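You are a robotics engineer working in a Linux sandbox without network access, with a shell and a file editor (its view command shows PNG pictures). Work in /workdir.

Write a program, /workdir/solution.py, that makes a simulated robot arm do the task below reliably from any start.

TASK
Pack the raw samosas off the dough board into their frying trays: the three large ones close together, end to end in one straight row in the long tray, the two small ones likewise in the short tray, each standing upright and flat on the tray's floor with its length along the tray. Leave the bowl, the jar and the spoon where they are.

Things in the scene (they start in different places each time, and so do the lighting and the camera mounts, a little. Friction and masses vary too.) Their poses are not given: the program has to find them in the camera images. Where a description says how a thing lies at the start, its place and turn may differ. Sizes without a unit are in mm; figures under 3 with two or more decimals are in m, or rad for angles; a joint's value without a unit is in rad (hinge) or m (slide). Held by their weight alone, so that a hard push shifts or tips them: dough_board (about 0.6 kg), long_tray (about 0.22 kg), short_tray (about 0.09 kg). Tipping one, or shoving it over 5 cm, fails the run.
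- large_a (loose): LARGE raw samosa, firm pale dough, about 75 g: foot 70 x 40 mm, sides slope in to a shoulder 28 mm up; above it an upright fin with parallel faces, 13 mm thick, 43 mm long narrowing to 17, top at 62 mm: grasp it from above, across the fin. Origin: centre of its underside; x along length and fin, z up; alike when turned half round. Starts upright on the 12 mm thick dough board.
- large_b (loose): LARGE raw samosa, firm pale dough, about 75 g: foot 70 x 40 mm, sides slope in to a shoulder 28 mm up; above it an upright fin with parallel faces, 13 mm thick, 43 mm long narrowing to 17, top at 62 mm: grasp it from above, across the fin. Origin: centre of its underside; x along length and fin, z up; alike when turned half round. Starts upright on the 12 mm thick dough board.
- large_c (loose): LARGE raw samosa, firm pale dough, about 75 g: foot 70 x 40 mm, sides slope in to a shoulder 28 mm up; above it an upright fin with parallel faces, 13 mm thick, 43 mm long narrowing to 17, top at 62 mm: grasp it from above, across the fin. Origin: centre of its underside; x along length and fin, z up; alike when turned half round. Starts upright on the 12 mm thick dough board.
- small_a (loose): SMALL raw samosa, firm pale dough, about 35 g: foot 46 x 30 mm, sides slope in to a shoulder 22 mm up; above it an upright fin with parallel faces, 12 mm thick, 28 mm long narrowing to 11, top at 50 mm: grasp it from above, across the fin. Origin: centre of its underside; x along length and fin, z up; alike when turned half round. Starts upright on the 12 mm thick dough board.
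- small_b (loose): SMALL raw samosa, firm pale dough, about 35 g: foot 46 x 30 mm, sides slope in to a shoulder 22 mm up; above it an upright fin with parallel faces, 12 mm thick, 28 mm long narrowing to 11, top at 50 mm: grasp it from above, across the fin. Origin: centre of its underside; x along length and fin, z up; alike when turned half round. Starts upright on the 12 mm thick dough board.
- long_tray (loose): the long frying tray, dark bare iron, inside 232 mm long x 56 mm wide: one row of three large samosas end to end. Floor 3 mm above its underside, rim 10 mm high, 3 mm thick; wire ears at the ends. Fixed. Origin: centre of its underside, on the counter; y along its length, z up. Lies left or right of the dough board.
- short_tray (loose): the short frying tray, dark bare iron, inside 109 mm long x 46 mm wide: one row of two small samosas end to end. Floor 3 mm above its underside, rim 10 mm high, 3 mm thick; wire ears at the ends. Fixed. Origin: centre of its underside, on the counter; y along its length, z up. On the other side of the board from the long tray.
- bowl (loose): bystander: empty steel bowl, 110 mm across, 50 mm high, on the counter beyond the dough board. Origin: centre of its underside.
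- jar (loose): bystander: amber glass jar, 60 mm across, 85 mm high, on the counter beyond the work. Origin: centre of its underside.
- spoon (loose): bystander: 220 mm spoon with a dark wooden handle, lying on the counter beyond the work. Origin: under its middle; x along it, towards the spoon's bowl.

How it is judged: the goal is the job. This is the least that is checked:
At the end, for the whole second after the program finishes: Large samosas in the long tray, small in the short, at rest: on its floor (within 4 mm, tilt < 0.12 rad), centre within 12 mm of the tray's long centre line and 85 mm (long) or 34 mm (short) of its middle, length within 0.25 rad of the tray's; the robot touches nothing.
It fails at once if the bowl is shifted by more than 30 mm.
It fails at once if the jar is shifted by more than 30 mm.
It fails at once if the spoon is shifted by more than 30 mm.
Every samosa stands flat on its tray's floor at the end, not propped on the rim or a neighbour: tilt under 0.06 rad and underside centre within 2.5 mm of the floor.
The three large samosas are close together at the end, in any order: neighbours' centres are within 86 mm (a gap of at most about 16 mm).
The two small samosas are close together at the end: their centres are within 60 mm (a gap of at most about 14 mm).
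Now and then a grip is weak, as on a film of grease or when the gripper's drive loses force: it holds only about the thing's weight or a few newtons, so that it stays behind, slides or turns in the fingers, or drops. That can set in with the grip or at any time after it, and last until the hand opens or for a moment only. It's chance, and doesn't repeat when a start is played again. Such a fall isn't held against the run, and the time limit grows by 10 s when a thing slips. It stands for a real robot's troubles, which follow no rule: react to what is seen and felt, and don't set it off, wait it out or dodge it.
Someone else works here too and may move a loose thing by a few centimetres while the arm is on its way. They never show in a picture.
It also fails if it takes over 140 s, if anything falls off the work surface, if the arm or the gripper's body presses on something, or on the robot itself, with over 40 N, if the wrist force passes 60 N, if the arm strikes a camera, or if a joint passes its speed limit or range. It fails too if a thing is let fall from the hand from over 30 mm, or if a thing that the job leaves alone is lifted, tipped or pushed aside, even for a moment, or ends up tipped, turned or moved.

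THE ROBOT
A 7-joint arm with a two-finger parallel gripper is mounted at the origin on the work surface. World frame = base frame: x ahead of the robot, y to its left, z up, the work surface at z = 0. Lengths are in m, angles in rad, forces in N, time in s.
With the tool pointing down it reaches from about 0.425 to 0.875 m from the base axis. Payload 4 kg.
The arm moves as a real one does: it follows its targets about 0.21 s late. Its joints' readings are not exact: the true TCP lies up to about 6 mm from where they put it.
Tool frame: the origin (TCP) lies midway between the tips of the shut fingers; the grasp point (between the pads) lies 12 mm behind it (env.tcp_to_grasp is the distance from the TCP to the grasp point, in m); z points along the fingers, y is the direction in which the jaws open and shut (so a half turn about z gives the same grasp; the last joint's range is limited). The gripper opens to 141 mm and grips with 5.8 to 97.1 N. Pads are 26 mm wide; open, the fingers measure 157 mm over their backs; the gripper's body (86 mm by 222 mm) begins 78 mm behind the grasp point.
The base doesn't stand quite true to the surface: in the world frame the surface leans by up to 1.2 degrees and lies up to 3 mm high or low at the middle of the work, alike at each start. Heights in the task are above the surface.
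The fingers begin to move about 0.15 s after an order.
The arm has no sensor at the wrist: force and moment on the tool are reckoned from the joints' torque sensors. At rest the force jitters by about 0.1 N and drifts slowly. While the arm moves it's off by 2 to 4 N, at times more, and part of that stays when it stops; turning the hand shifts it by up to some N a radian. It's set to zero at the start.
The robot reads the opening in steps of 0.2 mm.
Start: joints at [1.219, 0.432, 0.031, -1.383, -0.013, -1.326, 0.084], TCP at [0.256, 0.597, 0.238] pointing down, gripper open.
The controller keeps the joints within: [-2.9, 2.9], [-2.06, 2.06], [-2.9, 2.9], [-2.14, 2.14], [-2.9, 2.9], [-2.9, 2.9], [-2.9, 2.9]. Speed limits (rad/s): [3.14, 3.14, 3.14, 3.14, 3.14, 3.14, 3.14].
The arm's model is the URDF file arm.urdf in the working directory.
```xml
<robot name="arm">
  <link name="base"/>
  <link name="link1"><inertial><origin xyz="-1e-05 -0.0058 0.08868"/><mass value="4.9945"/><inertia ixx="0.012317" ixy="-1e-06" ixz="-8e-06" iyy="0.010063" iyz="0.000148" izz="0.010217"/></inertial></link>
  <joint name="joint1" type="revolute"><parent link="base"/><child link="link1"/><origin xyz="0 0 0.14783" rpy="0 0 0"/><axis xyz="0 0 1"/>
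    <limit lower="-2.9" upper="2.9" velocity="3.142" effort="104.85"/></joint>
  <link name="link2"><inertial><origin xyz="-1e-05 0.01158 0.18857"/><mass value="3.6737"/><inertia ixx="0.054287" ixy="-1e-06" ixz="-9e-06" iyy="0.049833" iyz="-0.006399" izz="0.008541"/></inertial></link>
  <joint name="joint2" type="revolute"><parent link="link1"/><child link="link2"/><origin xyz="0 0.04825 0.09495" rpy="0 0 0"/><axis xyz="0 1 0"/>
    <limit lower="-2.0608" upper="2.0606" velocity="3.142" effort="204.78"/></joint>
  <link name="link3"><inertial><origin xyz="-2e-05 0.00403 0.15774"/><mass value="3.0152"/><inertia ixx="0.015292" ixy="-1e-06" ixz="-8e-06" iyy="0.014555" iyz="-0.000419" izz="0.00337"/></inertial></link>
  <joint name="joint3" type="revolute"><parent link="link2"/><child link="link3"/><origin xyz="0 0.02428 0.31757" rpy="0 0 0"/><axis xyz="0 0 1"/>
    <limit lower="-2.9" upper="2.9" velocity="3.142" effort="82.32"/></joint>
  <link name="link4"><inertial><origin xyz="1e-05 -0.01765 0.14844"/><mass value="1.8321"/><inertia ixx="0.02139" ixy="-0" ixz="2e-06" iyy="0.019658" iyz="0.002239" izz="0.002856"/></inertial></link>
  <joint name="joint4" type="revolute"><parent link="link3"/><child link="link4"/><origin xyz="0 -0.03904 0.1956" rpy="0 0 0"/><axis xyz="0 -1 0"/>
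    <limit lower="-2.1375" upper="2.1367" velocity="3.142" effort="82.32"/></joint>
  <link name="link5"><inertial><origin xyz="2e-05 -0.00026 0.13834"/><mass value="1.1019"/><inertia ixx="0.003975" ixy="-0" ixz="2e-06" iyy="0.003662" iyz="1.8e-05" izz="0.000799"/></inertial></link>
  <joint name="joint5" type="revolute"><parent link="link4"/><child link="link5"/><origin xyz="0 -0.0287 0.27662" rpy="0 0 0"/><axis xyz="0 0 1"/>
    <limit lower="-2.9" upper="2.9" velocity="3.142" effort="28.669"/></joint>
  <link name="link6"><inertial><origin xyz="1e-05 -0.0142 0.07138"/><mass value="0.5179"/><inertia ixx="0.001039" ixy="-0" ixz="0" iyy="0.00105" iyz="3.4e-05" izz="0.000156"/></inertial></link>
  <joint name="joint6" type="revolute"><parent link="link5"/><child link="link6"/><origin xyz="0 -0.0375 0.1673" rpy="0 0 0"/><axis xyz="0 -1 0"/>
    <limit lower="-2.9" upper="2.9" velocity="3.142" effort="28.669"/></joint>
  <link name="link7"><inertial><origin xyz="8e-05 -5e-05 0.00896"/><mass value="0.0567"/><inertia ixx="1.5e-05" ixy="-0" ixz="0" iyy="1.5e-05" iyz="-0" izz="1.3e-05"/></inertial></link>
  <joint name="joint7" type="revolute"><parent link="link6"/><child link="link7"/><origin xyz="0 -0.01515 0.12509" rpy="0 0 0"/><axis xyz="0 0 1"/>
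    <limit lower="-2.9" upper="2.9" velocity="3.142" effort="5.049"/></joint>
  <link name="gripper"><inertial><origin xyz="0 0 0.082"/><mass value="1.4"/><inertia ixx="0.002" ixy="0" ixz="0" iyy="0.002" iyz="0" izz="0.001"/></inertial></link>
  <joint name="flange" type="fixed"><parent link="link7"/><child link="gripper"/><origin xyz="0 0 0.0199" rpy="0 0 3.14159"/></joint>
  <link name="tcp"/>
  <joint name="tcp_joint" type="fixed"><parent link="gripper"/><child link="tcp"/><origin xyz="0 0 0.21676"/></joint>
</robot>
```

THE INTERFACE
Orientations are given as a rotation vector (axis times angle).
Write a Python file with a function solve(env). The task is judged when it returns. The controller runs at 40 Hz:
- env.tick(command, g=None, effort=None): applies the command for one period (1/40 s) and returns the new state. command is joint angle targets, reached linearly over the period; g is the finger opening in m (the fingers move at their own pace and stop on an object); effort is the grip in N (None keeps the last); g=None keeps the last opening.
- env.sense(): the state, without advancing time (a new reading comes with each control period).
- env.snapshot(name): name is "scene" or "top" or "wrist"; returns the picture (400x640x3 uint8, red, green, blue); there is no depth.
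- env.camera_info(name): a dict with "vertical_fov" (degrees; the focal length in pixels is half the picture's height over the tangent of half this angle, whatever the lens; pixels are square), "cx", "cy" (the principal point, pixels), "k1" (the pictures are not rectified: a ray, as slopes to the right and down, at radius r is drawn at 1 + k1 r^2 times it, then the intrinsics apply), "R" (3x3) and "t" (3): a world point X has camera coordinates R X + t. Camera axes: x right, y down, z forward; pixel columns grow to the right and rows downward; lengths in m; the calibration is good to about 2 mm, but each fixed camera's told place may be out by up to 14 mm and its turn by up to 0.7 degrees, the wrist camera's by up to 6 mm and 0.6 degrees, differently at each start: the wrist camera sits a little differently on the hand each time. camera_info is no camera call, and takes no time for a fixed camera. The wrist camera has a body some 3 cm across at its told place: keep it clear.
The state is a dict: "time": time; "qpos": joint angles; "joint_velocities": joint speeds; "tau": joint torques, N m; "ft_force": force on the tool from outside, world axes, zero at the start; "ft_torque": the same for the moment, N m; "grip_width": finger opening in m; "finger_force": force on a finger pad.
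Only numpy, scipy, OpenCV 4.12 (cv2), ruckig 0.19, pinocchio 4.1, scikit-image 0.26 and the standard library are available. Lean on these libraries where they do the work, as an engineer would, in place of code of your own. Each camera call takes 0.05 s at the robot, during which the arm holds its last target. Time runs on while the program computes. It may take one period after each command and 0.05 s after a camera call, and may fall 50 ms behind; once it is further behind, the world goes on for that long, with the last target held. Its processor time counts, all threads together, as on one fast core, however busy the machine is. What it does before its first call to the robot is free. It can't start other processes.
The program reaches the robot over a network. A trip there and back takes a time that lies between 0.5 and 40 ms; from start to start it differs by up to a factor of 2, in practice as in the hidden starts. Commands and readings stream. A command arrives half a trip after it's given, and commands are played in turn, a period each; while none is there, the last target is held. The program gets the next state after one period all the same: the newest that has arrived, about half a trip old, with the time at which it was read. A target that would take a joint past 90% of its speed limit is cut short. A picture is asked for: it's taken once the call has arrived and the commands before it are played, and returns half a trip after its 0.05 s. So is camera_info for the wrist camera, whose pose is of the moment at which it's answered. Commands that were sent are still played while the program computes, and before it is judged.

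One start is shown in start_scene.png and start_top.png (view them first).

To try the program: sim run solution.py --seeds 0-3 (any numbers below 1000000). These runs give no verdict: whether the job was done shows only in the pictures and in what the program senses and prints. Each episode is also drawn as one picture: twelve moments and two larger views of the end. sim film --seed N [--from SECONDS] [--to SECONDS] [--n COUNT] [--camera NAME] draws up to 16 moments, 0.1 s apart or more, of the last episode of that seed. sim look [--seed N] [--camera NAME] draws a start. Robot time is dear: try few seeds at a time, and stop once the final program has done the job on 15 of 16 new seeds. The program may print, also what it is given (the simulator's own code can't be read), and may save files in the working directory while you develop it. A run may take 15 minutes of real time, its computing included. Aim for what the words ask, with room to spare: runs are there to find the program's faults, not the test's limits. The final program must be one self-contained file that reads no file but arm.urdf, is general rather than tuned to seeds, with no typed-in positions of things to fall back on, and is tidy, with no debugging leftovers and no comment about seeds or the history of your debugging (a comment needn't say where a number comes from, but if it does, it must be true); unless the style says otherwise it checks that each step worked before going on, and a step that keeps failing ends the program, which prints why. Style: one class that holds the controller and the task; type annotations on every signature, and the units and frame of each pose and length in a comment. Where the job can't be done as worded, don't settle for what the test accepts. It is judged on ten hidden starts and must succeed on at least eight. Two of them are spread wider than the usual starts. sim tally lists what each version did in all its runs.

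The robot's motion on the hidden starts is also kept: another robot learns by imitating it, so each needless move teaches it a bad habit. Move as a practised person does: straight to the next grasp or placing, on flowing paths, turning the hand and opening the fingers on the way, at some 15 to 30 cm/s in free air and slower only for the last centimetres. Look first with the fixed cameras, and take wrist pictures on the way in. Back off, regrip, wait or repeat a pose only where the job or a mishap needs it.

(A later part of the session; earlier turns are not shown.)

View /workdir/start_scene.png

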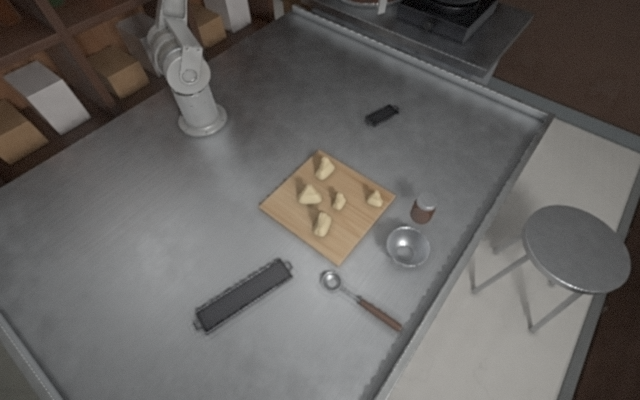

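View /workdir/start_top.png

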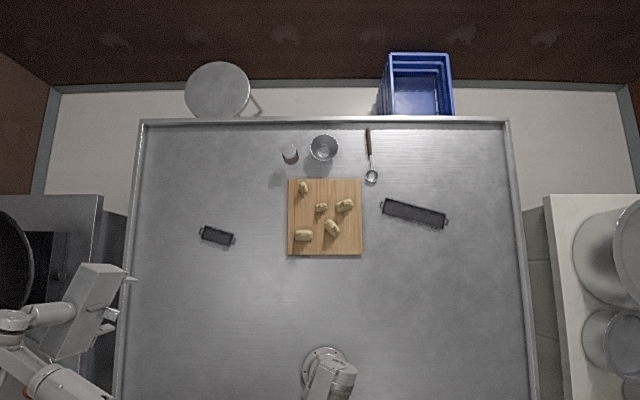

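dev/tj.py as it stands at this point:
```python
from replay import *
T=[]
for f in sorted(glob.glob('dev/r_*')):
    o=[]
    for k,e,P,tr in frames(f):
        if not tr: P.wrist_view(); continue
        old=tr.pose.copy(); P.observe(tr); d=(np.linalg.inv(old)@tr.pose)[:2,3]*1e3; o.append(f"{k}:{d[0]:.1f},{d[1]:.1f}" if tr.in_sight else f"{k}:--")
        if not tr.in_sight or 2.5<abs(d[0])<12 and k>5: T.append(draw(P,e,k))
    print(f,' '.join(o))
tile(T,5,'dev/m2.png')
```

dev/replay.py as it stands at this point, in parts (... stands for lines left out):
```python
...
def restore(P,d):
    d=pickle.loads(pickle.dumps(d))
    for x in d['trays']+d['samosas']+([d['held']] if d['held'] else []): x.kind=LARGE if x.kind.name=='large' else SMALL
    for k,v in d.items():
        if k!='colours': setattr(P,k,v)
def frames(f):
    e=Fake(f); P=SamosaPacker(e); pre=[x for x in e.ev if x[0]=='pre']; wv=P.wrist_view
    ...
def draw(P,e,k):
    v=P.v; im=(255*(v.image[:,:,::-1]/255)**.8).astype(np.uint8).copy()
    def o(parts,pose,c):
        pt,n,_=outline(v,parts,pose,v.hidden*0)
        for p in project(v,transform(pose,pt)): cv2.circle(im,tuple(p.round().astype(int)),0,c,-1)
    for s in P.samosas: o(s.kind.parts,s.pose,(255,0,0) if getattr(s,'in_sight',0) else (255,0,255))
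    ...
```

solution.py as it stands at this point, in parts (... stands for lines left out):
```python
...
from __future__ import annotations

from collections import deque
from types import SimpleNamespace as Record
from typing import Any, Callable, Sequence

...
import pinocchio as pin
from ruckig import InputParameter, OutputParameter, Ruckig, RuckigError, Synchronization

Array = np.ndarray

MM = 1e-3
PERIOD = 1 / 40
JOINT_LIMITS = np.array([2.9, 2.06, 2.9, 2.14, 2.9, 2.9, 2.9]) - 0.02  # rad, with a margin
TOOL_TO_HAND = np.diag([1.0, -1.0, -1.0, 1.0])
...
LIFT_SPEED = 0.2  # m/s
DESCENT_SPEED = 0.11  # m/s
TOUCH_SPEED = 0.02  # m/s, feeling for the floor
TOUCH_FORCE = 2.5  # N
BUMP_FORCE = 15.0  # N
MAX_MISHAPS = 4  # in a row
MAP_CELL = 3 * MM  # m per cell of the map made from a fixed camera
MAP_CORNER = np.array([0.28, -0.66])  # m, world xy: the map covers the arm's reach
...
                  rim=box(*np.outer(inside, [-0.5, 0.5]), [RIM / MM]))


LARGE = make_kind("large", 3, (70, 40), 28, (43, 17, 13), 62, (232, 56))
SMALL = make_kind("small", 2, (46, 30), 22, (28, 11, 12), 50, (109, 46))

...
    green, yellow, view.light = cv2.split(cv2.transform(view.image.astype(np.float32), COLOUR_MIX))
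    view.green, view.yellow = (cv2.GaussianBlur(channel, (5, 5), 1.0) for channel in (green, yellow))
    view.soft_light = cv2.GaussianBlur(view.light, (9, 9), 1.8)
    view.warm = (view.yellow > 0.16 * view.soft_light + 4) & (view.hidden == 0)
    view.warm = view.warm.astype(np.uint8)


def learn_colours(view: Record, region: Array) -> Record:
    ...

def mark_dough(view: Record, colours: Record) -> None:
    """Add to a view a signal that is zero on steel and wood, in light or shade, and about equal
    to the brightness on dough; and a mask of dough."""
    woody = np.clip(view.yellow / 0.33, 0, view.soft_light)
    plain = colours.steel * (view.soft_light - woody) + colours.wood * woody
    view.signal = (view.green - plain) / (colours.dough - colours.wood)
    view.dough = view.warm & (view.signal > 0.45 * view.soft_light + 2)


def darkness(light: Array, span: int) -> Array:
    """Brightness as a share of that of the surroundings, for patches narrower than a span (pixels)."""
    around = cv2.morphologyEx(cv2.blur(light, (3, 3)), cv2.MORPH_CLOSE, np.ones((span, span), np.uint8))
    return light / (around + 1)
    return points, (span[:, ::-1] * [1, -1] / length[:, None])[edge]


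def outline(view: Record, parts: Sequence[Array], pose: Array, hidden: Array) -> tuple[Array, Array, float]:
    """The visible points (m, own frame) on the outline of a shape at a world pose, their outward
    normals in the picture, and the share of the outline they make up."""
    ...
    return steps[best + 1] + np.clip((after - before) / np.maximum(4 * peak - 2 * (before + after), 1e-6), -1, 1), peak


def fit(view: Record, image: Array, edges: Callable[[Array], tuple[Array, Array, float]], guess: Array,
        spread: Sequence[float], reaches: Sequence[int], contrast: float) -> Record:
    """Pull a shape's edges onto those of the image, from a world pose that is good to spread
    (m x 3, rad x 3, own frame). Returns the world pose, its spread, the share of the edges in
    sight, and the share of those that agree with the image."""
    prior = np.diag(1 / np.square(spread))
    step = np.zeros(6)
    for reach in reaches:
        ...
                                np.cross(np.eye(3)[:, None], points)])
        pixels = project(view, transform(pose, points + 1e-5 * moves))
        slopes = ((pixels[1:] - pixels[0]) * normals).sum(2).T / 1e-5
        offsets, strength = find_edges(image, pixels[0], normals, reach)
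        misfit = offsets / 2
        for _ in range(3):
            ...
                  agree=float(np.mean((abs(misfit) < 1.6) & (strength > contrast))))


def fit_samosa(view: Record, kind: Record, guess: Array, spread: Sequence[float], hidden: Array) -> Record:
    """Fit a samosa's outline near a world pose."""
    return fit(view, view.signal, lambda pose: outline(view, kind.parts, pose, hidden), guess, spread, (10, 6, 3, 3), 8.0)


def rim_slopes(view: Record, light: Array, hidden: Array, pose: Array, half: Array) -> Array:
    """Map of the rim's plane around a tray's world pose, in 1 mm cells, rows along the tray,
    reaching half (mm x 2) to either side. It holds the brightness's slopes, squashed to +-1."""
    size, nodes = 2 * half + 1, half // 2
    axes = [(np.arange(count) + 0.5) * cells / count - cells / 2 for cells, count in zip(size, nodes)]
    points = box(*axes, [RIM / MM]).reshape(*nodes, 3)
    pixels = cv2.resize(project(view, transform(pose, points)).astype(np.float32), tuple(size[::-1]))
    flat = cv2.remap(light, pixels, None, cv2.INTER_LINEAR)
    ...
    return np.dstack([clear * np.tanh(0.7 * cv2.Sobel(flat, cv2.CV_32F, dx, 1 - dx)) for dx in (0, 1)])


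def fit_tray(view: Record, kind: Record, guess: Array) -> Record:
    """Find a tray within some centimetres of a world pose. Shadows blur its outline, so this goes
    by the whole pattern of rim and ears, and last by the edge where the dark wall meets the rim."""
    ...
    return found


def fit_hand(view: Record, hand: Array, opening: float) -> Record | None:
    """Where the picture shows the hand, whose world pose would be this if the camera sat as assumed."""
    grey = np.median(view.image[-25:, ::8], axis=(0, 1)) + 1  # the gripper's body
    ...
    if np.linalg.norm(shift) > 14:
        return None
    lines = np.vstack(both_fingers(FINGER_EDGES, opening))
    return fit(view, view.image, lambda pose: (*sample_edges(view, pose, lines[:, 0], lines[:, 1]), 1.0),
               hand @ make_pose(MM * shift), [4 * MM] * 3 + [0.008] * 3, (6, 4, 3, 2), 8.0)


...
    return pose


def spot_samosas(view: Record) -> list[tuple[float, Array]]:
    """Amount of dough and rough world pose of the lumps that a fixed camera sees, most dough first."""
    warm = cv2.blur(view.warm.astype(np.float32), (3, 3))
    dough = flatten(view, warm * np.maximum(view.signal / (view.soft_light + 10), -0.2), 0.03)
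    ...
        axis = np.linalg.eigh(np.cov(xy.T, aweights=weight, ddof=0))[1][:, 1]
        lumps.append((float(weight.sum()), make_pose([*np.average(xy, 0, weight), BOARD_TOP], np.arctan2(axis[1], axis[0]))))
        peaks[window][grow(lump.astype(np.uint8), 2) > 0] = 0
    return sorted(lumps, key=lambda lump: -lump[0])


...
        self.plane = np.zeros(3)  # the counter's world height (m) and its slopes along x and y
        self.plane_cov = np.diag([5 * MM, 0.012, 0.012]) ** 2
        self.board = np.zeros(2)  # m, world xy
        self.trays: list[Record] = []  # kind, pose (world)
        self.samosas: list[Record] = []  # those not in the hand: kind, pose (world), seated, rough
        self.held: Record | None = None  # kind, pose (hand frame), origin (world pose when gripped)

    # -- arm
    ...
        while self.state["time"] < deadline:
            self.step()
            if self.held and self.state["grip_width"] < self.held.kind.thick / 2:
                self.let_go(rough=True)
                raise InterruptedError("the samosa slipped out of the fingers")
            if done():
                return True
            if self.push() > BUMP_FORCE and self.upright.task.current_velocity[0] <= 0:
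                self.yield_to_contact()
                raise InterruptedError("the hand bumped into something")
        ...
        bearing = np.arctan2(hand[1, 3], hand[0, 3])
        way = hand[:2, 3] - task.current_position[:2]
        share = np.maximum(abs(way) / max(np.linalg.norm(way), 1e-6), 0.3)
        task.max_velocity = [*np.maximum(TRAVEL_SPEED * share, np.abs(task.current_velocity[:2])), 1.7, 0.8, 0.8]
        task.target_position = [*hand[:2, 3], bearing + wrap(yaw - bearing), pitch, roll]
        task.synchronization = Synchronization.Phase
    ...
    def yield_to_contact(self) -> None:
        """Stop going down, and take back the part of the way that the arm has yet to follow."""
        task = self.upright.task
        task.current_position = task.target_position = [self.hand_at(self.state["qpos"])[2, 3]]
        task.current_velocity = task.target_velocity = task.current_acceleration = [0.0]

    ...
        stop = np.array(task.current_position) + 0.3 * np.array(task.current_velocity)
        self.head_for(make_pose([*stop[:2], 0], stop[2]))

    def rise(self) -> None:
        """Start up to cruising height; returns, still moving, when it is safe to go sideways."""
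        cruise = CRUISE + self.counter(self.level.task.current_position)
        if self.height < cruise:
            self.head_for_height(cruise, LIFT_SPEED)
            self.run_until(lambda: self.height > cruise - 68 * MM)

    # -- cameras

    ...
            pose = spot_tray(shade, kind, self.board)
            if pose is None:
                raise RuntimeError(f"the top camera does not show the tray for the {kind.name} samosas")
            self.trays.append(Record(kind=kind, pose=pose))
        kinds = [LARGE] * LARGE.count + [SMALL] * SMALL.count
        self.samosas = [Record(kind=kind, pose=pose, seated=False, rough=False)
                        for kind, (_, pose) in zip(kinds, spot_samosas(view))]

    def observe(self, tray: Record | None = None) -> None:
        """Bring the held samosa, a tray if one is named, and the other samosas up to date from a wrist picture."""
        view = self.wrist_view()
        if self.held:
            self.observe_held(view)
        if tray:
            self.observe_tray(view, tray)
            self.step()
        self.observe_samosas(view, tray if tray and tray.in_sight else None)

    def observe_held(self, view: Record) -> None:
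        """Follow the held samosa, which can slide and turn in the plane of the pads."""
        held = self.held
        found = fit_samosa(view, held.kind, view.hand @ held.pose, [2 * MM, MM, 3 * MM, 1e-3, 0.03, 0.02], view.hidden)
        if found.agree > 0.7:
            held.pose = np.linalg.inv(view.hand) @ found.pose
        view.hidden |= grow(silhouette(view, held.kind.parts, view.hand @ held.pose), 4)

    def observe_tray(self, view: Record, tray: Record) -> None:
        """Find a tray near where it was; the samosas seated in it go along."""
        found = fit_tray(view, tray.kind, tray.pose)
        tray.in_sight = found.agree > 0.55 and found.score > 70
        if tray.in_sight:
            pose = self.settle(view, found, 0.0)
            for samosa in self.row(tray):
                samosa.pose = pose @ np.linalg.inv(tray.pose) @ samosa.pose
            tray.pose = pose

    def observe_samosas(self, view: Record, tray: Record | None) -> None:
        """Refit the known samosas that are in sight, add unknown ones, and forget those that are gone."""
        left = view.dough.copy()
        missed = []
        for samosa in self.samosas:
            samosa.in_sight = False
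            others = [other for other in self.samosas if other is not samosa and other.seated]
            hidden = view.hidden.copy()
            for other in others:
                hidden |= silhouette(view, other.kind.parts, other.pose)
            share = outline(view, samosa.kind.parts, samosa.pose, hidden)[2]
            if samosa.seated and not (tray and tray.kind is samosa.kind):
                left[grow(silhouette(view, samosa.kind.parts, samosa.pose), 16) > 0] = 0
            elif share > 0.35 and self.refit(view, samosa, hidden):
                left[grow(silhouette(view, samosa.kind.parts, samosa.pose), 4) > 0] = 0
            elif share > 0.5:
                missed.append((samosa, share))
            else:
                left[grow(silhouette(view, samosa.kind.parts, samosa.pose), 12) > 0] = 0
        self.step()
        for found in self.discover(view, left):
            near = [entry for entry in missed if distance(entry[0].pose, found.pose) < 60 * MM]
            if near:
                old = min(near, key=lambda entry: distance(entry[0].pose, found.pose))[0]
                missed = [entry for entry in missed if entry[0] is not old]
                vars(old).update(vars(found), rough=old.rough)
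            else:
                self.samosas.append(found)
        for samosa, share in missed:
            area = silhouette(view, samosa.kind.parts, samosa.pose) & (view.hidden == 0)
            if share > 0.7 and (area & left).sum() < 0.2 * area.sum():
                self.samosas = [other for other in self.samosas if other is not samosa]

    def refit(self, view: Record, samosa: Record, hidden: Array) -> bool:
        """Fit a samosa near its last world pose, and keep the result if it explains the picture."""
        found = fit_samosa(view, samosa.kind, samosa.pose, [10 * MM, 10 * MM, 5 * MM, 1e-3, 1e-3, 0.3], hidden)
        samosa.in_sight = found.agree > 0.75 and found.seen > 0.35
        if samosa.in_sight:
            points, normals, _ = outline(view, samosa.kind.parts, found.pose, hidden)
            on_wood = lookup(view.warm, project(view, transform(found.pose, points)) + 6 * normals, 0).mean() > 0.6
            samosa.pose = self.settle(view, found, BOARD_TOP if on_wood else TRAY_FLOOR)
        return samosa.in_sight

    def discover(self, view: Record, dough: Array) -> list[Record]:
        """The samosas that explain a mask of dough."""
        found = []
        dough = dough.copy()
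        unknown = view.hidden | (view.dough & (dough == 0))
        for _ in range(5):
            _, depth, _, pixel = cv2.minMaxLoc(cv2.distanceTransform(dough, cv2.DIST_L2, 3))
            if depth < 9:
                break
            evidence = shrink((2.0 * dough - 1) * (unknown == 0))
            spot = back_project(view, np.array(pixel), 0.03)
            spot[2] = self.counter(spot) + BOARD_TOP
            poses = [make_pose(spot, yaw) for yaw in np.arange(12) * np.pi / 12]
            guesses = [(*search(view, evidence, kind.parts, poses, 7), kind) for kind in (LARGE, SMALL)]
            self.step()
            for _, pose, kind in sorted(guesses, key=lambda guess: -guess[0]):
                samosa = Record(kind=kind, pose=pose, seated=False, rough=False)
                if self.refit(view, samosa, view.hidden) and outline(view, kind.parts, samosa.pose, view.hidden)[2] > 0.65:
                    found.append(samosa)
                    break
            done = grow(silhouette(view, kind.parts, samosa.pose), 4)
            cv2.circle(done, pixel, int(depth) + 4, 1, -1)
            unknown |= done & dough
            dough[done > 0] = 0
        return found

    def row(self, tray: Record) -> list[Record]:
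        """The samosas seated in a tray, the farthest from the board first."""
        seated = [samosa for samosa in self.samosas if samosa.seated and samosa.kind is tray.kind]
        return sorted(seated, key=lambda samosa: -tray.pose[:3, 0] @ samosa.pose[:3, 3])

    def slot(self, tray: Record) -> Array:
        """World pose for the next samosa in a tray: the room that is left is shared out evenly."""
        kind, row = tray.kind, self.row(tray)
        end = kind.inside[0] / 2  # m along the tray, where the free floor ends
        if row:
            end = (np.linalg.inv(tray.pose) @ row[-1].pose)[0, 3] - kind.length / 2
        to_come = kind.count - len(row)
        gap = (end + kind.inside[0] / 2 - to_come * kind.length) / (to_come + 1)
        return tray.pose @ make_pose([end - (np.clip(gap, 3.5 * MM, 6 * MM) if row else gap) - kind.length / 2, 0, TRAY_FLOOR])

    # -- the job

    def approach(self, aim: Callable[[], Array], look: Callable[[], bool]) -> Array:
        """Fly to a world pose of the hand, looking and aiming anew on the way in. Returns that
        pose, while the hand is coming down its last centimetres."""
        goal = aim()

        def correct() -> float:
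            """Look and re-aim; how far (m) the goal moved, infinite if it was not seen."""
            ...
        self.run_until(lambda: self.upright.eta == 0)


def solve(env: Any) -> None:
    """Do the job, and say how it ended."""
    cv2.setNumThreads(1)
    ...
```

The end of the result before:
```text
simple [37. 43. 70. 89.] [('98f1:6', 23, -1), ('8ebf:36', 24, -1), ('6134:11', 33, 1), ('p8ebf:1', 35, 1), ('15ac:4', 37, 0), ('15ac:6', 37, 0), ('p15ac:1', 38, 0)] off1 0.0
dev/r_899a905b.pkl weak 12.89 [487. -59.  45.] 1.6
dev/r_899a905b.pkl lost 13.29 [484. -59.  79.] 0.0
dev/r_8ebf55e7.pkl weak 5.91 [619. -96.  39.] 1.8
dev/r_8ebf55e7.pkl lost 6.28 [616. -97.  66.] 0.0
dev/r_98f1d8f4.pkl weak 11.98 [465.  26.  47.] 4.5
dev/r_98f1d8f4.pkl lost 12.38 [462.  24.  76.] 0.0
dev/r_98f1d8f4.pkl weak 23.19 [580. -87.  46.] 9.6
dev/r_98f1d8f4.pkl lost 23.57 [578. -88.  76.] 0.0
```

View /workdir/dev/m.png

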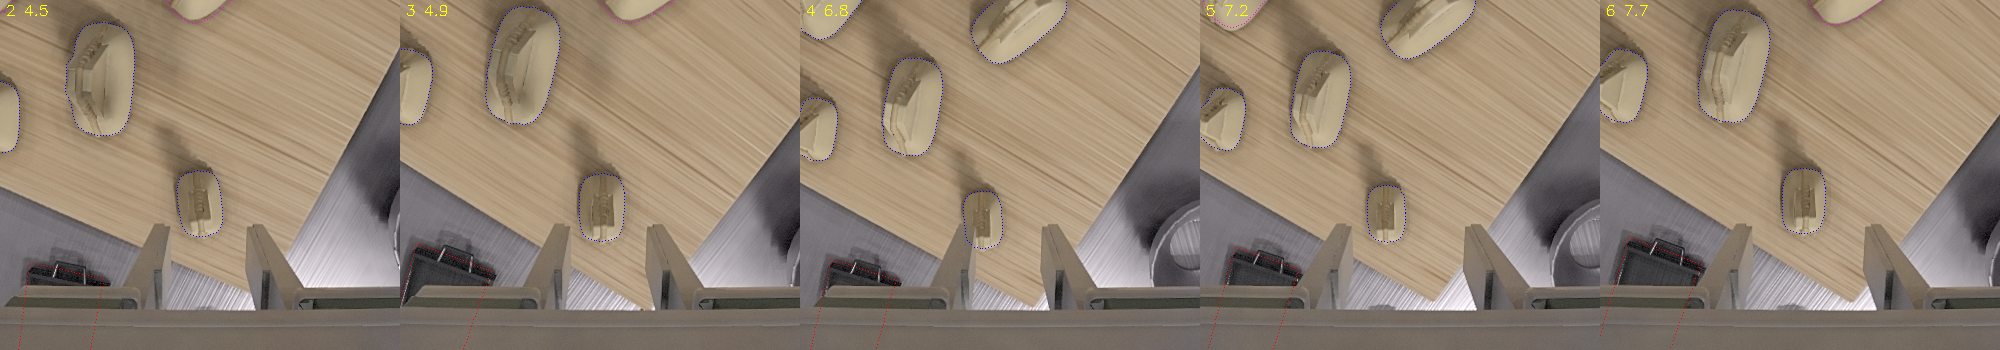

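```bash
cd /workdir; cp solution.py dev/v2.py; python3 - <<'E'
s=open('solution.py').read()
def rep(a,b):
    global s
    assert a in s,a
    s=s.replace(a,b)
def cut(a,b,new):
    global s
    i=s.index(a); j=s.index(b,i); s=s[:i]+new+s[j:]
rep('''    view.warm = (view.yellow > 0.16 * view.soft_light + 4) & (view.hidden == 0)
    view.warm = view.warm.astype(np.uint8)
''','''    view.warm = (view.yellow > 0.16 * view.soft_light + 4).astype(np.uint8) & (1 - view.hidden)
''')
rep('''    view.dough = view.warm & (view.signal > 0.45 * view.soft_light + 2)
''','''    view.dough = view.warm & (view.signal > 0.45 * view.soft_light + 2)
    count, labels, stats, _ = cv2.connectedComponentsWithStats(view.warm)
    off_board = np.bincount(labels[view.dough > 0], minlength=count) > 0.4 * stats[:, cv2.CC_STAT_AREA]
    view.dough |= off_board[labels]
''')
rep("to the brightness on dough; and a mask of dough.","to the brightness on dough; and a mask of dough, which includes all of any warm patch that is largely dough.")
cut("def fit(view","    prior = np.diag",'''def fit(view: Record, edges: Edges, measure: Measure, guess: Array, spread: Sequence[float],
        reaches: Sequence[int], contrast: float) -> Record:
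    """Pull a shape's edges onto those measured in the picture, from a world pose that is good to
    spread (m x 3, rad x 3, own frame). Returns the world pose, its spread, the share of the edges
    in sight, and the share of those that agree with the picture."""
''')
rep("find_edges(image, pixels[0], normals, reach)","measure(pixels[0], normals, reach)")
rep("Array = np.ndarray\n","""Array = np.ndarray
Edges = Callable[[Array], tuple[Array, Array, float]]  # world pose -> as from outline()
Measure = Callable[[Array, Array, int], tuple[Array, Array]]  # pixels, normals, reach -> as from find_edges()
""")
rep("from types import","from functools import partial\nfrom types import")
rep("def outline(view: Record, parts: Sequence[Array], pose: Array, hidden: Array)","def outline(view: Record, parts: Sequence[Array], hidden: Array, pose: Array)")
cut("def fit_samosa(","def rim_slopes(",'''def fit_samosa(view: Record, kind: Record, guess: Array, spread: Sequence[float], hidden: Array) -> Record:
    """Fit a samosa's outline near a world pose: by the dough signal against wood, else by yellowness."""
    def measure(pixels: Array, normals: Array, reach: int) -> tuple[Array, Array]:
        on_wood = lookup(view.warm, pixels + (reach + 3) * normals, 0)
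        offsets, strength = find_edges(view.yellow, pixels, normals, reach)
        return tuple(np.where(on_wood, find_edges(view.signal, pixels, normals, reach), (offsets, 3 * strength)))

    return fit(view, partial(outline, view, kind.parts, hidden), measure, guess, spread, (10, 6, 3, 3), 8.0)


''')
cut("def fit_tray(","def fit_hand(",'''def tray_pattern(kind: Record, half: Array) -> Array:
    """What a tray's rim and ears look like in such a map (half in mm): weights for the slopes
    along and across it, and for the size of those along it, whose sign a glint can reverse."""
    x, y = np.meshgrid(*(np.arange(-cells, cells + 1) for cells in half), indexing="ij")
    past_end, past_side = abs(x) - kind.inside[0] / 2 / MM, abs(y) - kind.inside[1] / 2 / MM
    ear = abs(y) < 10
    rim = np.where(ear, 0.4, past_side < 0)
    ends = (rim * np.interp(past_end, [-8, -5, -4, -2, 0, 1, 2], [0, -0.5, -0.5, 0, 0.9, 0.6, 0])
            + ear * np.interp(past_end, [12, 13, 17, 18], [0, -0.5, 0.5, 0]))
    sides = (past_end < 0) * np.interp(past_side, [-8, -6, -2, -1, 0, 1, 2, 3, 4], [0, -0.2, -0.2, 0, 1, 0, 0, 0.4, 0])
    busy = (rim * np.interp(past_end, [-15, -14, -7, -5, -2, 0, 2, 3, 5], [0, -0.12, -0.12, 0, 0, 0.6, 0.3, 0.4, 0])
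            + ear * np.interp(past_end, [6, 7, 12, 13, 17, 18], [0, -0.15, -0.15, 0.4, 0.4, 0]))
    return np.dstack([np.sign(x) * ends, np.sign(y) * sides, busy]).astype(np.float32)


def fit_tray(view: Record, kind: Record, guess: Array) -> Record | None:
    """Find a tray within some centimetres of a world pose. Shadows blur its outline, so this goes
    by the whole pattern of rim and ears, and last by the edge where the dark wall meets the rim."""
    hidden = view.hidden | grow(view.warm, 3)
    light = np.log(view.light + 8)
    half, reach = np.ceil(kind.inside / 2 / MM).astype(int) + [18, 5], 60  # mm
    across = rim_slopes(view, light, hidden, guess, half + reach)[::2, :, 1]
    rows, columns = np.nonzero(abs(across) > 0.5)
    turns = np.linspace(-0.4, 0.4, 81)
    sharpness = [np.square(np.bincount((columns - 2 * rows * np.tan(turn) + 200).astype(int), across[rows, columns])).sum()
                 for turn in turns]
    guess = guess @ make_pose([0, 0, 0], turns[np.argmax(sharpness)])

    slopes = rim_slopes(view, light, hidden, guess, half + reach)
    scores = cv2.matchTemplate(np.dstack([slopes, abs(slopes[..., 0])]), tray_pattern(kind, half), cv2.TM_CCORR)
    shifts = np.arange(-reach, reach + 1)  # mm
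    toll = 0.3 * np.hypot(*np.meshgrid(shifts, shifts)) + np.clip(6 * abs(shifts[:, None]) - 12, 0, 20)
    _, score, _, (column, row) = cv2.minMaxLoc(scores - toll)
    guess = guess @ make_pose(MM * np.array([shifts[row], shifts[column], 0]))
    found = fit(view, partial(outline, view, [kind.rim], hidden), partial(find_edges, -light), guess,
                [MM, MM, 2 * MM, 1e-3, 1e-3, 0.02], (2, 2), 0.1)
    return found if score > 90 and found.agree > 0.55 and found.seen > 0.15 else None


''')
rep('''    return fit(view, view.image, lambda pose: (*sample_edges(view, pose, lines[:, 0], lines[:, 1]), 1.0),
               hand @''','''    return fit(view, lambda pose: (*sample_edges(view, pose, lines[:, 0], lines[:, 1]), 1.0),
               partial(find_edges, view.image), hand @''')
rep("self.push() > BUMP_FORCE and self.upright.task.current_velocity[0] <= 0","self.push() > BUMP_FORCE and self.upright.task.current_velocity[0] < -TOUCH_SPEED / 2")
rep('''[self.hand_at(self.state["qpos"])[2, 3]]''','''[self.hand_at(self.state["qpos"])[2, 3] + MM]''')
rep("1.7, 0.8, 0.8]","1.5, 0.8, 0.8]")
rep("TOUCH_FORCE = 2.5","TOUCH_FORCE = 2.2")
rep('''    def rise(self) -> None:
        """Start up to cruising height; returns, still moving, when it is safe to go sideways."""
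        cruise = CRUISE + self.counter(self.level.task.current_position)
        if self.height < cruise:
            self.head_for_height(cruise, LIFT_SPEED)
            self.run_until(lambda: self.height > cruise - 68 * MM)
''','''    def rise(self, unless: Callable[[], bool] = bool) -> None:
        """Start up to cruising height; returns, still moving, when it is safe to go sideways."""
        cruise = CRUISE + self.counter(self.level.task.current_position)
        self.head_for_height(max(cruise, self.height), LIFT_SPEED)
        self.run_until(lambda: self.height > cruise - 65 * MM or unless())

    def open_fingers(self) -> None:
        """Open the fingers, and wait until they have parted."""
        self.opening = max(self.opening, OPENING)
        enough = min(self.state["grip_width"] + 4 * MM, OPENING - 4 * MM)
        if not self.run_until(lambda: self.state["grip_width"] > enough, 2.0):
            raise RuntimeError("the fingers do not open")

    def close_fingers(self) -> float:
        """Close the fingers until they stop; returns their opening (m)."""
        start = self.state["grip_width"]
        widths = deque([np.inf] * 3, maxlen=3)

        def stopped() -> bool:
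            widths.append(self.state["grip_width"])
            return widths[0] - widths[-1] < 0.5 * MM and widths[-1] < start - 3 * MM

        self.opening = 0.0
        self.run_until(stopped, 1.5)
        return widths[-1]

    def grip_is_weak(self) -> bool:
        """Whether the pads press much less than they were told to."""
        return self.state["finger_force"] < 0.6 * GRIP
''')
rep("self.let_go(rough=True)","self.let_go().dropped = True")
rep('''        self.trays: list[Record] = []  # kind, pose (world)
        self.samosas: list[Record] = []  # those not in the hand: kind, pose (world), seated, rough
''','''        self.trays: list[Record] = []  # as from make_thing()
        self.samosas: list[Record] = []  # likewise; those that are not in the hand
''')
rep('''LARGE = make_kind(''','''def make_thing(kind: Record, pose: Array, rough: bool = False) -> Record:
    """A samosa or a tray at a world pose. Rough: only a fixed camera has seen it. In sight: found
    in the last wrist picture. Seated: packed in its tray. Dropped: it may stand askew."""
    return Record(kind=kind, pose=pose, rough=rough, in_sight=False, seated=False, dropped=False)


LARGE = make_kind(''')
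rep("self.trays.append(Record(kind=kind, pose=pose))","self.trays.append(make_thing(kind, pose, rough=True))")
rep('''[Record(kind=kind, pose=pose, seated=False, rough=False)
                        for kind, (_, pose) in zip(kinds, spot_samosas(view))]
''','''[make_thing(kind, pose, rough=True) for kind, pose in zip(kinds, spot_samosas(view))]

    def search_for(self, kind: Record) -> None:
        """Look for a missing samosa with both fixed cameras."""
        for name in ("top", "scene"):
            for pose in spot_samosas(self.fixed_view(name)):
                if all(distance(pose, samosa.pose) > 50 * MM for samosa in self.samosas):
                    self.samosas.append(make_thing(kind, pose, rough=True))
                    self.samosas[-1].dropped = True
                    return
''')
rep('''def spot_samosas(view: Record) -> list[tuple[float, Array]]:
    """Amount of dough and rough world pose of the lumps that a fixed camera sees, most dough first."""''','''def spot_samosas(view: Record) -> list[Array]:
    """Rough world poses of the lumps of dough that a fixed camera sees, the largest first."""''')
rep("return sorted(lumps, key=lambda lump: -lump[0])","return [pose for _, pose in sorted(lumps, key=lambda lump: -lump[0])]")
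cut("    def observe(self","    def row(self",'''    def observe(self, tray: Record | None = None) -> None:
        """Bring the held samosa, a tray if one is named, and the other samosas up to date from a wrist picture."""
        view = self.wrist_view()
        if self.held:
            self.observe_held(view)
        if tray:
            self.observe_tray(view, tray)
            self.step()
        rough = [(samosa, samosa.pose) for samosa in self.samosas if samosa.rough]
        all_rough = len(rough) == len(self.samosas) and all(tray.rough for tray in self.trays)
        self.observe_samosas(view, tray.kind if tray and tray.in_sight else None)
        shifts = [(samosa.pose - pose)[:2, 3] for samosa, pose in rough if samosa.in_sight]
        if all_rough and shifts:  # the top camera's map is out by about the same everywhere
            for thing in self.samosas + self.trays:
                thing.pose[:2, 3] += thing.rough * np.clip(np.median(shifts, axis=0), -20 * MM, 20 * MM)

    def observe_held(self, view: Record) -> None:
        """Follow the held samosa, which can slide and turn in the plane of the pads."""
        held = self.held
        found = fit_samosa(view, held.kind, view.hand @ held.pose, [2 * MM, MM, 3 * MM, 1e-3, 0.03, 0.02], view.hidden)
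        if found.agree < 0.9:
            slips = [make_pose([0, 0, -slide], pitch=turn) for slide, turn in ((10 * MM, 0), (0, 0.25), (0, -0.25))]
            for slip in slips:
                self.step()
                other = fit_samosa(view, held.kind, view.hand @ slip @ held.pose,
                                   [4 * MM, MM, 8 * MM, 1e-3, 0.15, 0.02], view.hidden)
                if other.agree > found.agree + 0.05:
                    found = other
        if found.agree > 0.7:
            held.pose = np.linalg.inv(view.hand) @ found.pose
        view.hidden |= grow(silhouette(view, held.kind.parts, view.hand @ held.pose), 4)

    def observe_tray(self, view: Record, tray: Record) -> None:
        """Find a tray near where it was; the samosas seated in it go along."""
        found = fit_tray(view, tray.kind, tray.pose)
        tray.in_sight = found is not None
        if found:
            pose = self.settle(view, found, 0.0)
            for samosa in self.row(tray):
                samosa.pose = pose @ np.linalg.inv(tray.pose) @ samosa.pose
            tray.pose, tray.rough = pose, False

    def observe_samosas(self, view: Record, with_tray: Record | None) -> None:
        """Refit the known samosas, look for those that have moved, and forget those that are gone.
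        Seated ones are refitted only if their kind is with_tray, whose tray the picture shows."""
        unexplained = view.dough & (1 - view.hidden)
        missed = []
        for samosa in self.samosas:
            before, samosa.in_sight = samosa.pose, False
            if samosa.seated and samosa.kind is not with_tray:
                unexplained[grow(silhouette(view, samosa.kind.parts, before), 16) > 0] = 0
            elif self.refit(view, samosa):
                unexplained[grow(silhouette(view, samosa.kind.parts, samosa.pose), 4) > 0] = 0
                samosa.seated &= distance(before, samosa.pose) < 6 * MM
            else:
                missed.append(samosa)
        self.step()
        self.discover(view, unexplained, missed)
        for samosa in missed:
            area = silhouette(view, samosa.kind.parts, samosa.pose) & (1 - view.hidden)
            if (not samosa.in_sight and (area & unexplained).sum() < 0.1 * area.sum()
                    and outline(view, samosa.kind.parts, grow(view.hidden, 25 * samosa.rough), samosa.pose)[2] > 0.7):
                self.samosas = [other for other in self.samosas if other is not samosa]

    def refit(self, view: Record, samosa: Record, least_seen: float = 0.35) -> bool:
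        """Fit a samosa near its last world pose, and keep the result if it explains the picture."""
        hidden = view.hidden.copy()
        for other in self.samosas:
            if other.seated and 25 * MM < distance(other.pose, samosa.pose) < 90 * MM:
                hidden |= silhouette(view, other.kind.parts, other.pose)
        upright = make_pose(samosa.pose[:3, 3], yaw_of(samosa.pose))
        found = fit_samosa(view, samosa.kind, upright, [10 * MM, 10 * MM, 5 * MM, 1e-3, 1e-3, 0.3], hidden)
        tilted = False
        if samosa.dropped and found.agree < 0.95:
            other = fit_samosa(view, samosa.kind, samosa.pose, [10 * MM, 10 * MM, 5 * MM, 0.2, 0.2, 0.3], hidden)
            tilted = other.agree > found.agree + 0.04
            found = other if tilted else found
        twin = any(other.in_sight and distance(other.pose, found.pose) < 20 * MM for other in self.samosas)
        samosa.in_sight = bool(found.agree > 0.75 and found.seen > least_seen and not twin)
        if samosa.in_sight:
            points, normals, _ = outline(view, samosa.kind.parts, hidden, found.pose)
            on_wood = lookup(view.warm, project(view, transform(found.pose, points)) + 6 * normals, 0).mean() > 0.6
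            samosa.pose = found.pose if tilted else self.settle(view, found, BOARD_TOP if on_wood else TRAY_FLOOR)
            samosa.rough = False
        return samosa.in_sight

    def discover(self, view: Record, dough: Array, missed: list[Record]) -> None:
        """Explain a mask of dough by samosas: by one of those missed if it is near, else by a new one."""
        dough = dough.copy()
        unknown = view.hidden | (view.dough & (1 - dough))
        for _ in range(5):
            _, depth, _, pixel = cv2.minMaxLoc(cv2.distanceTransform(dough, cv2.DIST_L2, 3))
            if depth < 10:
                break
            evidence = shrink((2.0 * dough - 1) * (1 - unknown))
            spot = make_pose(back_project(view, np.array(pixel), 0.03))
            spot[2, 3] = self.counter(spot[:3, 3]) + BOARD_TOP / 2
            poses = [spot @ make_pose([0, 0, 0], yaw) for yaw in np.arange(12) * np.pi / 12]
            guesses = [(*search(view, evidence, kind.parts, poses, 7), kind) for kind in (LARGE, SMALL)]
            guesses.sort(key=lambda guess: -guess[0])
            self.step()
            near = [old for old in missed if not old.in_sight and distance(old.pose, spot) < (0.12 if old.dropped else 0.06)]
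            old = min(near, key=lambda old: distance(old.pose, spot), default=None)
            for _, pose, kind in guesses:
                samosa = make_thing(kind, pose)
                samosa.dropped = old.dropped if old else True
                if self.refit(view, samosa, 0.35 if old and old.kind is kind else 0.7):
                    if old:
                        samosa.seated = old.seated and distance(old.pose, samosa.pose) < 6 * MM
                        vars(old).update(vars(samosa))
                    else:
                        self.samosas.append(samosa)
                    break
            done = grow(silhouette(view, kind.parts, samosa.pose), 4)
            cv2.circle(done, pixel, int(depth) + 4, 1, -1)
            unknown |= done & dough
            dough[done > 0] = 0

''')
cut("    def row(self","    def slot(",'''    def row(self, tray: Record) -> list[Record]:
        """The samosas seated in a tray, from its far end up to the first vacancy."""
        row = [samosa for samosa in self.samosas if samosa.seated and samosa.kind is tray.kind]
        row.sort(key=lambda samosa: -tray.pose[:3, 0] @ samosa.pose[:3, 3])
        for index, samosa in enumerate(row):
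            if (np.linalg.inv(tray.pose) @ samosa.pose)[0, 3] < tray.kind.inside[0] / 2 - (index + 1.1) * tray.kind.length:
                for unseated in row[index:]:
                    unseated.seated = False
                return row[:index]
        return row

''')
cut("    # -- the job","def solve(",'''    def seat(self, tray: Record) -> None:
        """Count as packed each samosa that was just seen standing in the tray's next slot."""
        for samosa in sorted(self.samosas, key=lambda samosa: -tray.pose[:3, 0] @ samosa.pose[:3, 3]):
            if samosa.in_sight and not samosa.seated and samosa.kind is tray.kind:
                error = np.linalg.inv(self.slot(tray)) @ samosa.pose
                if abs(error[:2, 3]).max() < 4 * MM and abs(wrap(yaw_of(error), np.pi)) < 0.08 and error[2, 2] > 0.995:
                    samosa.seated, samosa.dropped = True, False

    # -- the job

    def approach(self, aim: Callable[[], Array], look: Callable[[], bool]) -> Array:
        """Fly to a world pose of the hand, looking and aiming anew on the way in. Returns that
        pose, while the hand is coming down its last centimetres."""
        goal = aim()

        def correct() -> float:
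            """Look and re-aim; how far (m) the goal moved, infinite if it was not seen."""
            nonlocal goal
            seen, old = look(), goal
            goal = aim()
            self.head_for(goal)
            return distance(old, goal) + 0.03 * abs(wrap(yaw_of(goal) - yaw_of(old))) if seen else np.inf

        def in_view() -> bool:
            """Whether the goal has come out from behind the gripper's body."""
            _, y, z = transform(np.linalg.inv(self.hand_at(self.state["qpos"]) @ self.mount), goal[:3, 3])
            return y < 0.25 * z

        self.head_for(goal)
        self.step()
        cruise = CRUISE + self.counter(goal[:3, 3])
        if self.height > cruise + 0.01:
            self.head_for_height(cruise, min((self.height - cruise) / max(self.level.eta - 0.4, 0.1), LIFT_SPEED))
        self.run_until(lambda: self.level.eta < (0.75 if in_view() else 0.45))
        if self.level.eta > 0.45:
            correct()
        for _ in range(4):
            self.run_until(lambda: self.level.eta < 0.45)
            self.head_for_height(goal[2, 3] + GATE, DESCENT_SPEED)
            self.run_until(lambda: self.level.eta < 0.2 and self.upright.task.current_velocity[0] <= 0
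                           and self.height < goal[2, 3] + GATE + 55 * MM)
            if correct() < 10 * MM:
                self.run_until(lambda: self.level.eta < 0.2)
                self.head_for_height(goal[2, 3] + 8 * MM, DESCENT_SPEED, TOUCH_SPEED)
                self.run_until(lambda: self.height < goal[2, 3] + GATE)
                if correct() < 5 * MM:
                    return goal
            far = np.linalg.norm(goal[:2, 3] - self.level.task.current_position[:2]) > 50 * MM
            self.head_for_height(cruise if far else goal[2, 3] + GATE, DESCENT_SPEED)
            self.run_until(lambda: self.height > goal[2, 3] + GATE - 2 * MM)
        raise InterruptedError("the wrist camera could not make out the goal")

    def grasp_pose(self, samosa: Record, tray: Record) -> Array:
        """World pose of the hand on a samosa's fin: of the two, the one with less turning."""
        position = transform(samosa.pose, np.array([0, 0, samosa.kind.grasp]))
        bearing = np.arctan2(position[1], position[0])
        yaws = [bearing + wrap(yaw_of(samosa.pose) + half - bearing) for half in (0, np.pi)]
        now = self.level.task.current_position[2]
        return make_pose(position, min(yaws, key=lambda yaw: 1.5 * abs(yaw - now) + abs(yaw - yaw_of(tray.pose))
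                                       + 10 * (abs(yaw - bearing) > 2.7)))

    def nearest_loose(self, kind: Record, pose: Array) -> Record:
        """The unpacked samosa of a kind that is nearest to a world pose, a dropped one first."""
        loose = [samosa for samosa in self.samosas if samosa.kind is kind and not samosa.seated]
        if not loose:
            raise InterruptedError(f"a {kind.name} samosa is missing")
        return min(loose, key=lambda samosa: (not samosa.dropped, distance(samosa.pose, pose)))

    def pick(self, tray: Record) -> None:
        """Grip the next samosa for a tray and start to lift it."""
        target = self.nearest_loose(tray.kind, self.slot(tray))

        def aim() -> Array:
            room = all(distance(other.pose, target.pose) > 65 * MM for other in self.samosas if other is not target)
            self.opening = WIDE_OPENING if target.dropped and room else OPENING
            return self.grasp_pose(target, tray)

        def look() -> bool:
            nonlocal target
            self.observe()
            target = self.nearest_loose(tray.kind, target.pose)
            return target.in_sight

        goal = self.approach(aim, look)
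        for _ in range(3):
            self.head_for_height(goal[2, 3], DESCENT_SPEED)
            self.step()
            self.run_until(lambda: self.upright.eta < 0.05)
            if self.held:
                target = self.let_go()
                self.open_fingers()
            self.take(target)
            self.rise(unless=self.grip_is_weak)
            if not self.grip_is_weak():
                return
            print(f"{self.state['time']:.1f} s: the grip is weak")
        self.rise()

    def take(self, samosa: Record) -> None:
        """Close on the fin of the samosa between the fingers."""
        width = self.close_fingers()
        if abs(width - samosa.kind.thick) > 3 * MM:
            samosa.dropped = True
            raise InterruptedError(f"the fingers closed to {width / MM:.0f} mm, not on a fin")
        seen = np.linalg.inv(self.hand_at(self.state["qpos"])) @ samosa.pose
        self.samosas = [other for other in self.samosas if other is not samosa]
        self.held = Record(kind=samosa.kind, origin=make_pose(samosa.pose[:3, 3], self.level.task.current_position[2]),
                           pose=make_pose(seen[:3, 3] * [1, 0, 1], pitch=np.arctan2(seen[0, 2], seen[2, 2])))

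    def let_go(self) -> Record:
        """Note the held samosa as standing below the hand."""
        pose = self.hand_at(self.state["qpos"]) @ self.held.pose
        support = self.counter(pose[:3, 3]) + TRAY_FLOOR
        if distance(pose, self.held.origin) < 20 * MM:
            support = self.held.origin[2, 3]
        self.samosas.append(make_thing(self.held.kind, make_pose([*pose[:2, 3], support], yaw_of(pose))))
        self.held = None
        return self.samosas[-1]

    def place(self, tray: Record) -> None:
        """Set the held samosa down in the tray's next slot, let go, and check how it stands.
        If another samosa is in the way, this one goes back to where it came from."""
        def blocked() -> bool:
            offsets = [(np.linalg.inv(self.slot(tray)) @ samosa.pose)[:2, 3] for samosa in self.samosas if not samosa.seated]
            return any((abs(offset) < [tray.kind.length, tray.kind.width]).all() for offset in offsets)

        def look() -> bool:
            self.observe(tray)
            self.seat(tray)
            return tray.in_sight or blocked()

        goal = self.approach(lambda: (self.held.origin if blocked() else self.slot(tray)) @ np.linalg.inv(self.held.pose), look)
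        self.run_until(lambda: self.upright.eta < PERIOD or self.push() > 2 * TOUCH_FORCE)
        self.head_for_height(goal[2, 3] - 8 * MM, TOUCH_SPEED)
        self.run_until(lambda: self.push() > TOUCH_FORCE, 1.2)
        self.yield_to_contact()
        samosa = self.let_go()
        self.open_fingers()
        self.rise()
        self.observe(tray)
        self.seat(tray)
        if not samosa.seated:
            samosa.dropped = True
            raise InterruptedError("the samosa does not stand in its place in the tray")

    def recover(self, tray: Record) -> None:
        """After a mishap: stop, get clear, and look for a samosa if one is missing."""
        self.brake()
        if not self.held:
            self.open_fingers()
        self.rise()
        if not self.held and sum(samosa.kind is tray.kind for samosa in self.samosas) < tray.kind.count:
            self.run_until(lambda: self.level.eta + self.upright.eta == 0)
            self.search_for(tray.kind)

    def run(self) -> None:
        """Fill one tray, then the other, and leave the hand above the last."""
        self.survey()
        start = self.hand_at(self.joints)
        mishaps = 0
        for tray in sorted(self.trays, key=lambda tray: distance(tray.pose, start)):
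            while len(self.row(tray)) < tray.kind.count:
                try:
                    if mishaps:
                        self.recover(tray)
                    if not self.held:
                        self.pick(tray)
                    self.place(tray)
                    mishaps = 0
                except InterruptedError as mishap:
                    print(f"{self.state['time']:.1f} s: {mishap}")
                    mishaps += 1
                    if mishaps > MAX_MISHAPS:
                        raise RuntimeError(f"{mishap}, after {mishaps} tries") from mishap
        self.run_until(lambda: self.upright.eta == 0)


''')
rep("MAX_MISHAPS = 4","MAX_MISHAPS = 5")
open('solution.py','w').write(s)
s=open('dev/replay.py').read()
s=s.replace("outline(v,parts,pose,v.hidden*0)","outline(v,parts,v.hidden*0,pose)").replace("    for k,v in d.items():\n","    for x in d['trays']+d['samosas']:\n        if not hasattr(x,'dropped'): x.dropped=False; x.rough=False; x.in_sight=False\n    for k,v in d.items():\n")
open('dev/replay.py','w').write(s)
E
cat > dev/stat.py <<'E'
from replay import *
of=solution.fit_samosa; A=[]
def fs(v,kind,g,sp,h):
    r=of(v,kind,g,sp,h)
    if r.seen>.3: A.append((sp[0]<.005,r.agree))
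    return r
solution.fit_samosa=fs
for f in sys.argv[1:]:
    o=[];c=[]
    for k,e,P,tr in frames(f):
        t=time.process_time(); P.observe(tr); c.append(time.process_time()-t); o.append(f"{sum(s.in_sight for s in P.samosas)}/{len(P.samosas)+bool(P.held)}"+('' if not tr else 'T' if tr.in_sight else 't')+('' if not P.held else f"({P.held.pose[0,3]*1e3:.0f},{P.held.pose[2,3]*1e3:.0f})"))
    print(f,' '.join(o),np.percentile(c,[50,100]).round(3))
A=np.array(A)
for h in(0,1): print(h,np.percentile(A[A[:,0]==h,1],[2,5,10,20,30,50]).round(2))
E
python3 dev/stat.py dev/r_*; python3 dev/tj.py
```

```text
dev/r_15acb3e1.pkl 1/5 3/5 3/5 3/5 0/5T(-0,-34) 0/5T(-0,-33) 0/5T(-0,-33) 1/5T 0/5 2/5 2/5 2/5 0/5T(-0,-34) 1/5T(-0,-34) 1/5T(-0,-34) 2/5T 2/5 3/5 3/5 2/5T(0,-36) 1/5T(1,-35) 1/5T(1,-34) 1/5 1/5 1/5 1/5T(1,-34) 2/5T(1,-33) 1/5T(1,-33) [0.029 0.053]
dev/r_61340889.pkl 0/5 0/5 4/4 4/5 4/5 4/5 4/5 3/5 3/5 0/5T(0,-27) 0/5T(0,-27) 0/5T(1,-26) 1/5T 2/5 3/5 3/5 3/5 3/5 3/5 3/5 4/5 4/5 3/5 3/5 3/5 3/5 4/5 3/5 3/5 3/5 3/5 3/5 4/5 4/5 3/5 3/5 2/5 3/5 4/5 4/5 3/5 3/5 3/5 [0.053 0.078]
dev/r_899a905b.pkl 5/5 4/5 3/5 1/5T(0,-34) 0/5T(0,-34) 0/5T(1,-33) 1/5T 1/5 4/5 3/5 4/5 4/5 3/5 0/5T(-1,-34) 1/5T(-0,-33) 1/5T(-0,-33) 2/5T 1/5 3/5 3/5 1/5T(0,-35) 1/5T(1,-34) 2/5T(1,-34) 2/5T 0/5 1/5 1/5 0/5T(-0,-28) 0/5T(0,-28) 0/5T(0,-27) 1/5 1/5 1/5 0/5T(1,-27) 0/5T(1,-27) 0/5T(1,-27) [0.029 0.097]
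dev/r_8ebf55e7.pkl 2/5 5/5 3/5 3/5 5/5 4/5 3/5 0/5T(-2,-26) 0/5T(0,-27) 0/5T(0,-26) 1/5T 2/5 4/5 4/5 1/5t(-1,-29) 1/5T(0,-27) 1/5T(0,-27) 2/5T 2/5 3/5 1/5 0/5T(1,-34) 0/5T(2,-33) 0/5T(2,-33) 0/5T(2,-33) 1/5T 0/5 1/5 1/5 0/5T(3,-41) 1/5T(1,-34) 1/5T(1,-34) 2/5T 0/5 1/5 1/5 0/5t(-1,-35) 1/5T(0,-35) 1/5T(0,-34) 2/5T [0.035 0.062]
dev/r_96375f89.pkl 3/5 5/5 4/5 1/5T(0,-28) 0/5T(0,-28) 0/5T(1,-27) 1/5T 1/5 4/5 4/5 3/5T(0,-28) 1/5T(0,-28) 1/5T(0,-28) 2/5T 3/5 3/5 3/5 2/5T(1,-34) 0/5T(1,-33) 0/5T(1,-32) 1/5T 0/5 1/5 2/5 0/5T(0,-34) 1/5T(1,-34) 1/5T(1,-33) 2/5T 0/5 1/5 1/5 0/5T(1,-34) 1/5T(1,-34) 1/5T(1,-33) 2/5T [0.035 0.071]
dev/r_98f1d8f4.pkl 0/5 2/5 3/5 3/5 0/5T(1,-33) 0/5T(1,-32) 0/5T(1,-32) 1/5T 0/5 1/5 1/5 1/5 2/5 1/5 0/5T(0,-34) 1/5T(1,-33) 1/5T(1,-32) 2/5T 2/5 3/5 3/5 3/5 3/5 3/5 0/5T(-2,-38) 1/5T(-1,-34) 1/5T(-0,-33) 2/5T 0/5 2/5 2/5 0/5T(-0,-29) 0/5T(0,-28) 0/5T(0,-28) 1/5T 0/5 1/5 1/5 0/5t(0,-29) 1/5T(0,-28) 1/5T(0,-29) 2/5T [0.026 0.081]
0 [0.16 0.21 0.43 0.78 0.87 0.92]
1 [0.71 0.84 0.88 0.96 0.97 0.98]
dev/r_15acb3e1.pkl 4:-6.7,-5.4 5:0.4,-1.9 6:0.2,-0.1 7:0.2,-0.0 12:-0.4,2.6 13:0.2,-1.5 14:0.8,-0.4 15:0.3,0.1 19:-1.2,3.0 20:0.0,-1.8 21:0.0,-0.8 25:0.0,0.2 26:0.1,0.0 27:0.1,0.0
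dev/r_61340889.pkl 9:-23.9,-2.5 10:-2.1,-2.7 11:0.7,0.1 12:1.0,1.2
dev/r_899a905b.pkl 3:-22.4,-0.1 4:1.1,-2.1 5:-0.2,0.1 6:0.2,0.7 13:1.6,1.7 14:-0.5,-1.1 15:-0.1,-0.5 16:0.2,0.1 20:0.8,4.0 21:-0.1,-2.8 22:0.1,-0.4 23:-2.0,0.1 27:8.9,-14.8 28:-2.8,-0.1 29:0.7,0.9 33:0.4,-0.5 34:-0.3,-0.2 35:0.3,0.1
dev/r_8ebf55e7.pkl 7:-3.6,-1.2 8:1.2,-1.1 9:-0.9,-0.3 10:-0.1,0.4 14:-- 15:0.6,0.0 16:-0.7,-0.1 17:0.1,-0.2 21:-0.0,2.9 22:10.4,-0.9 23:-0.9,0.0 24:-0.3,-0.0 25:0.6,-0.0 29:2.2,2.1 30:2.3,-1.6 31:-1.2,-0.1 32:0.3,-0.3 36:-- 37:-1.3,-4.1 38:0.1,-0.4 39:3.6,0.2
dev/r_96375f89.pkl 3:-10.1,12.4 4:0.0,-2.7 5:0.4,-0.4 6:0.1,0.2 10:-0.1,4.2 11:-0.9,-3.4 12:1.7,-0.1 13:-0.9,0.0 17:-1.3,-8.7 18:-0.9,-0.9 19:0.8,0.1 20:-0.2,0.2 24:0.1,2.2 25:-0.8,-1.1 26:0.9,-0.3 27:0.2,-0.3 31:-0.1,2.1 32:-2.1,-1.2 33:0.2,-0.1 34:3.2,-0.3
dev/r_98f1d8f4.pkl 4:23.9,11.0 5:0.6,-0.9 6:0.5,-0.2 7:-0.3,-0.1 14:-1.2,1.8 15:1.2,-1.0 16:0.6,-0.2 17:0.3,-0.1 24:-1.8,-0.8 25:-0.2,1.9 26:0.0,-0.5 27:0.2,-0.1 31:-9.5,-5.8 32:-0.8,0.8 33:1.3,-0.8 34:0.7,-0.3 38:-- 39:-1.7,1.1 40:1.2,-0.5 41:-0.6,0.1
```

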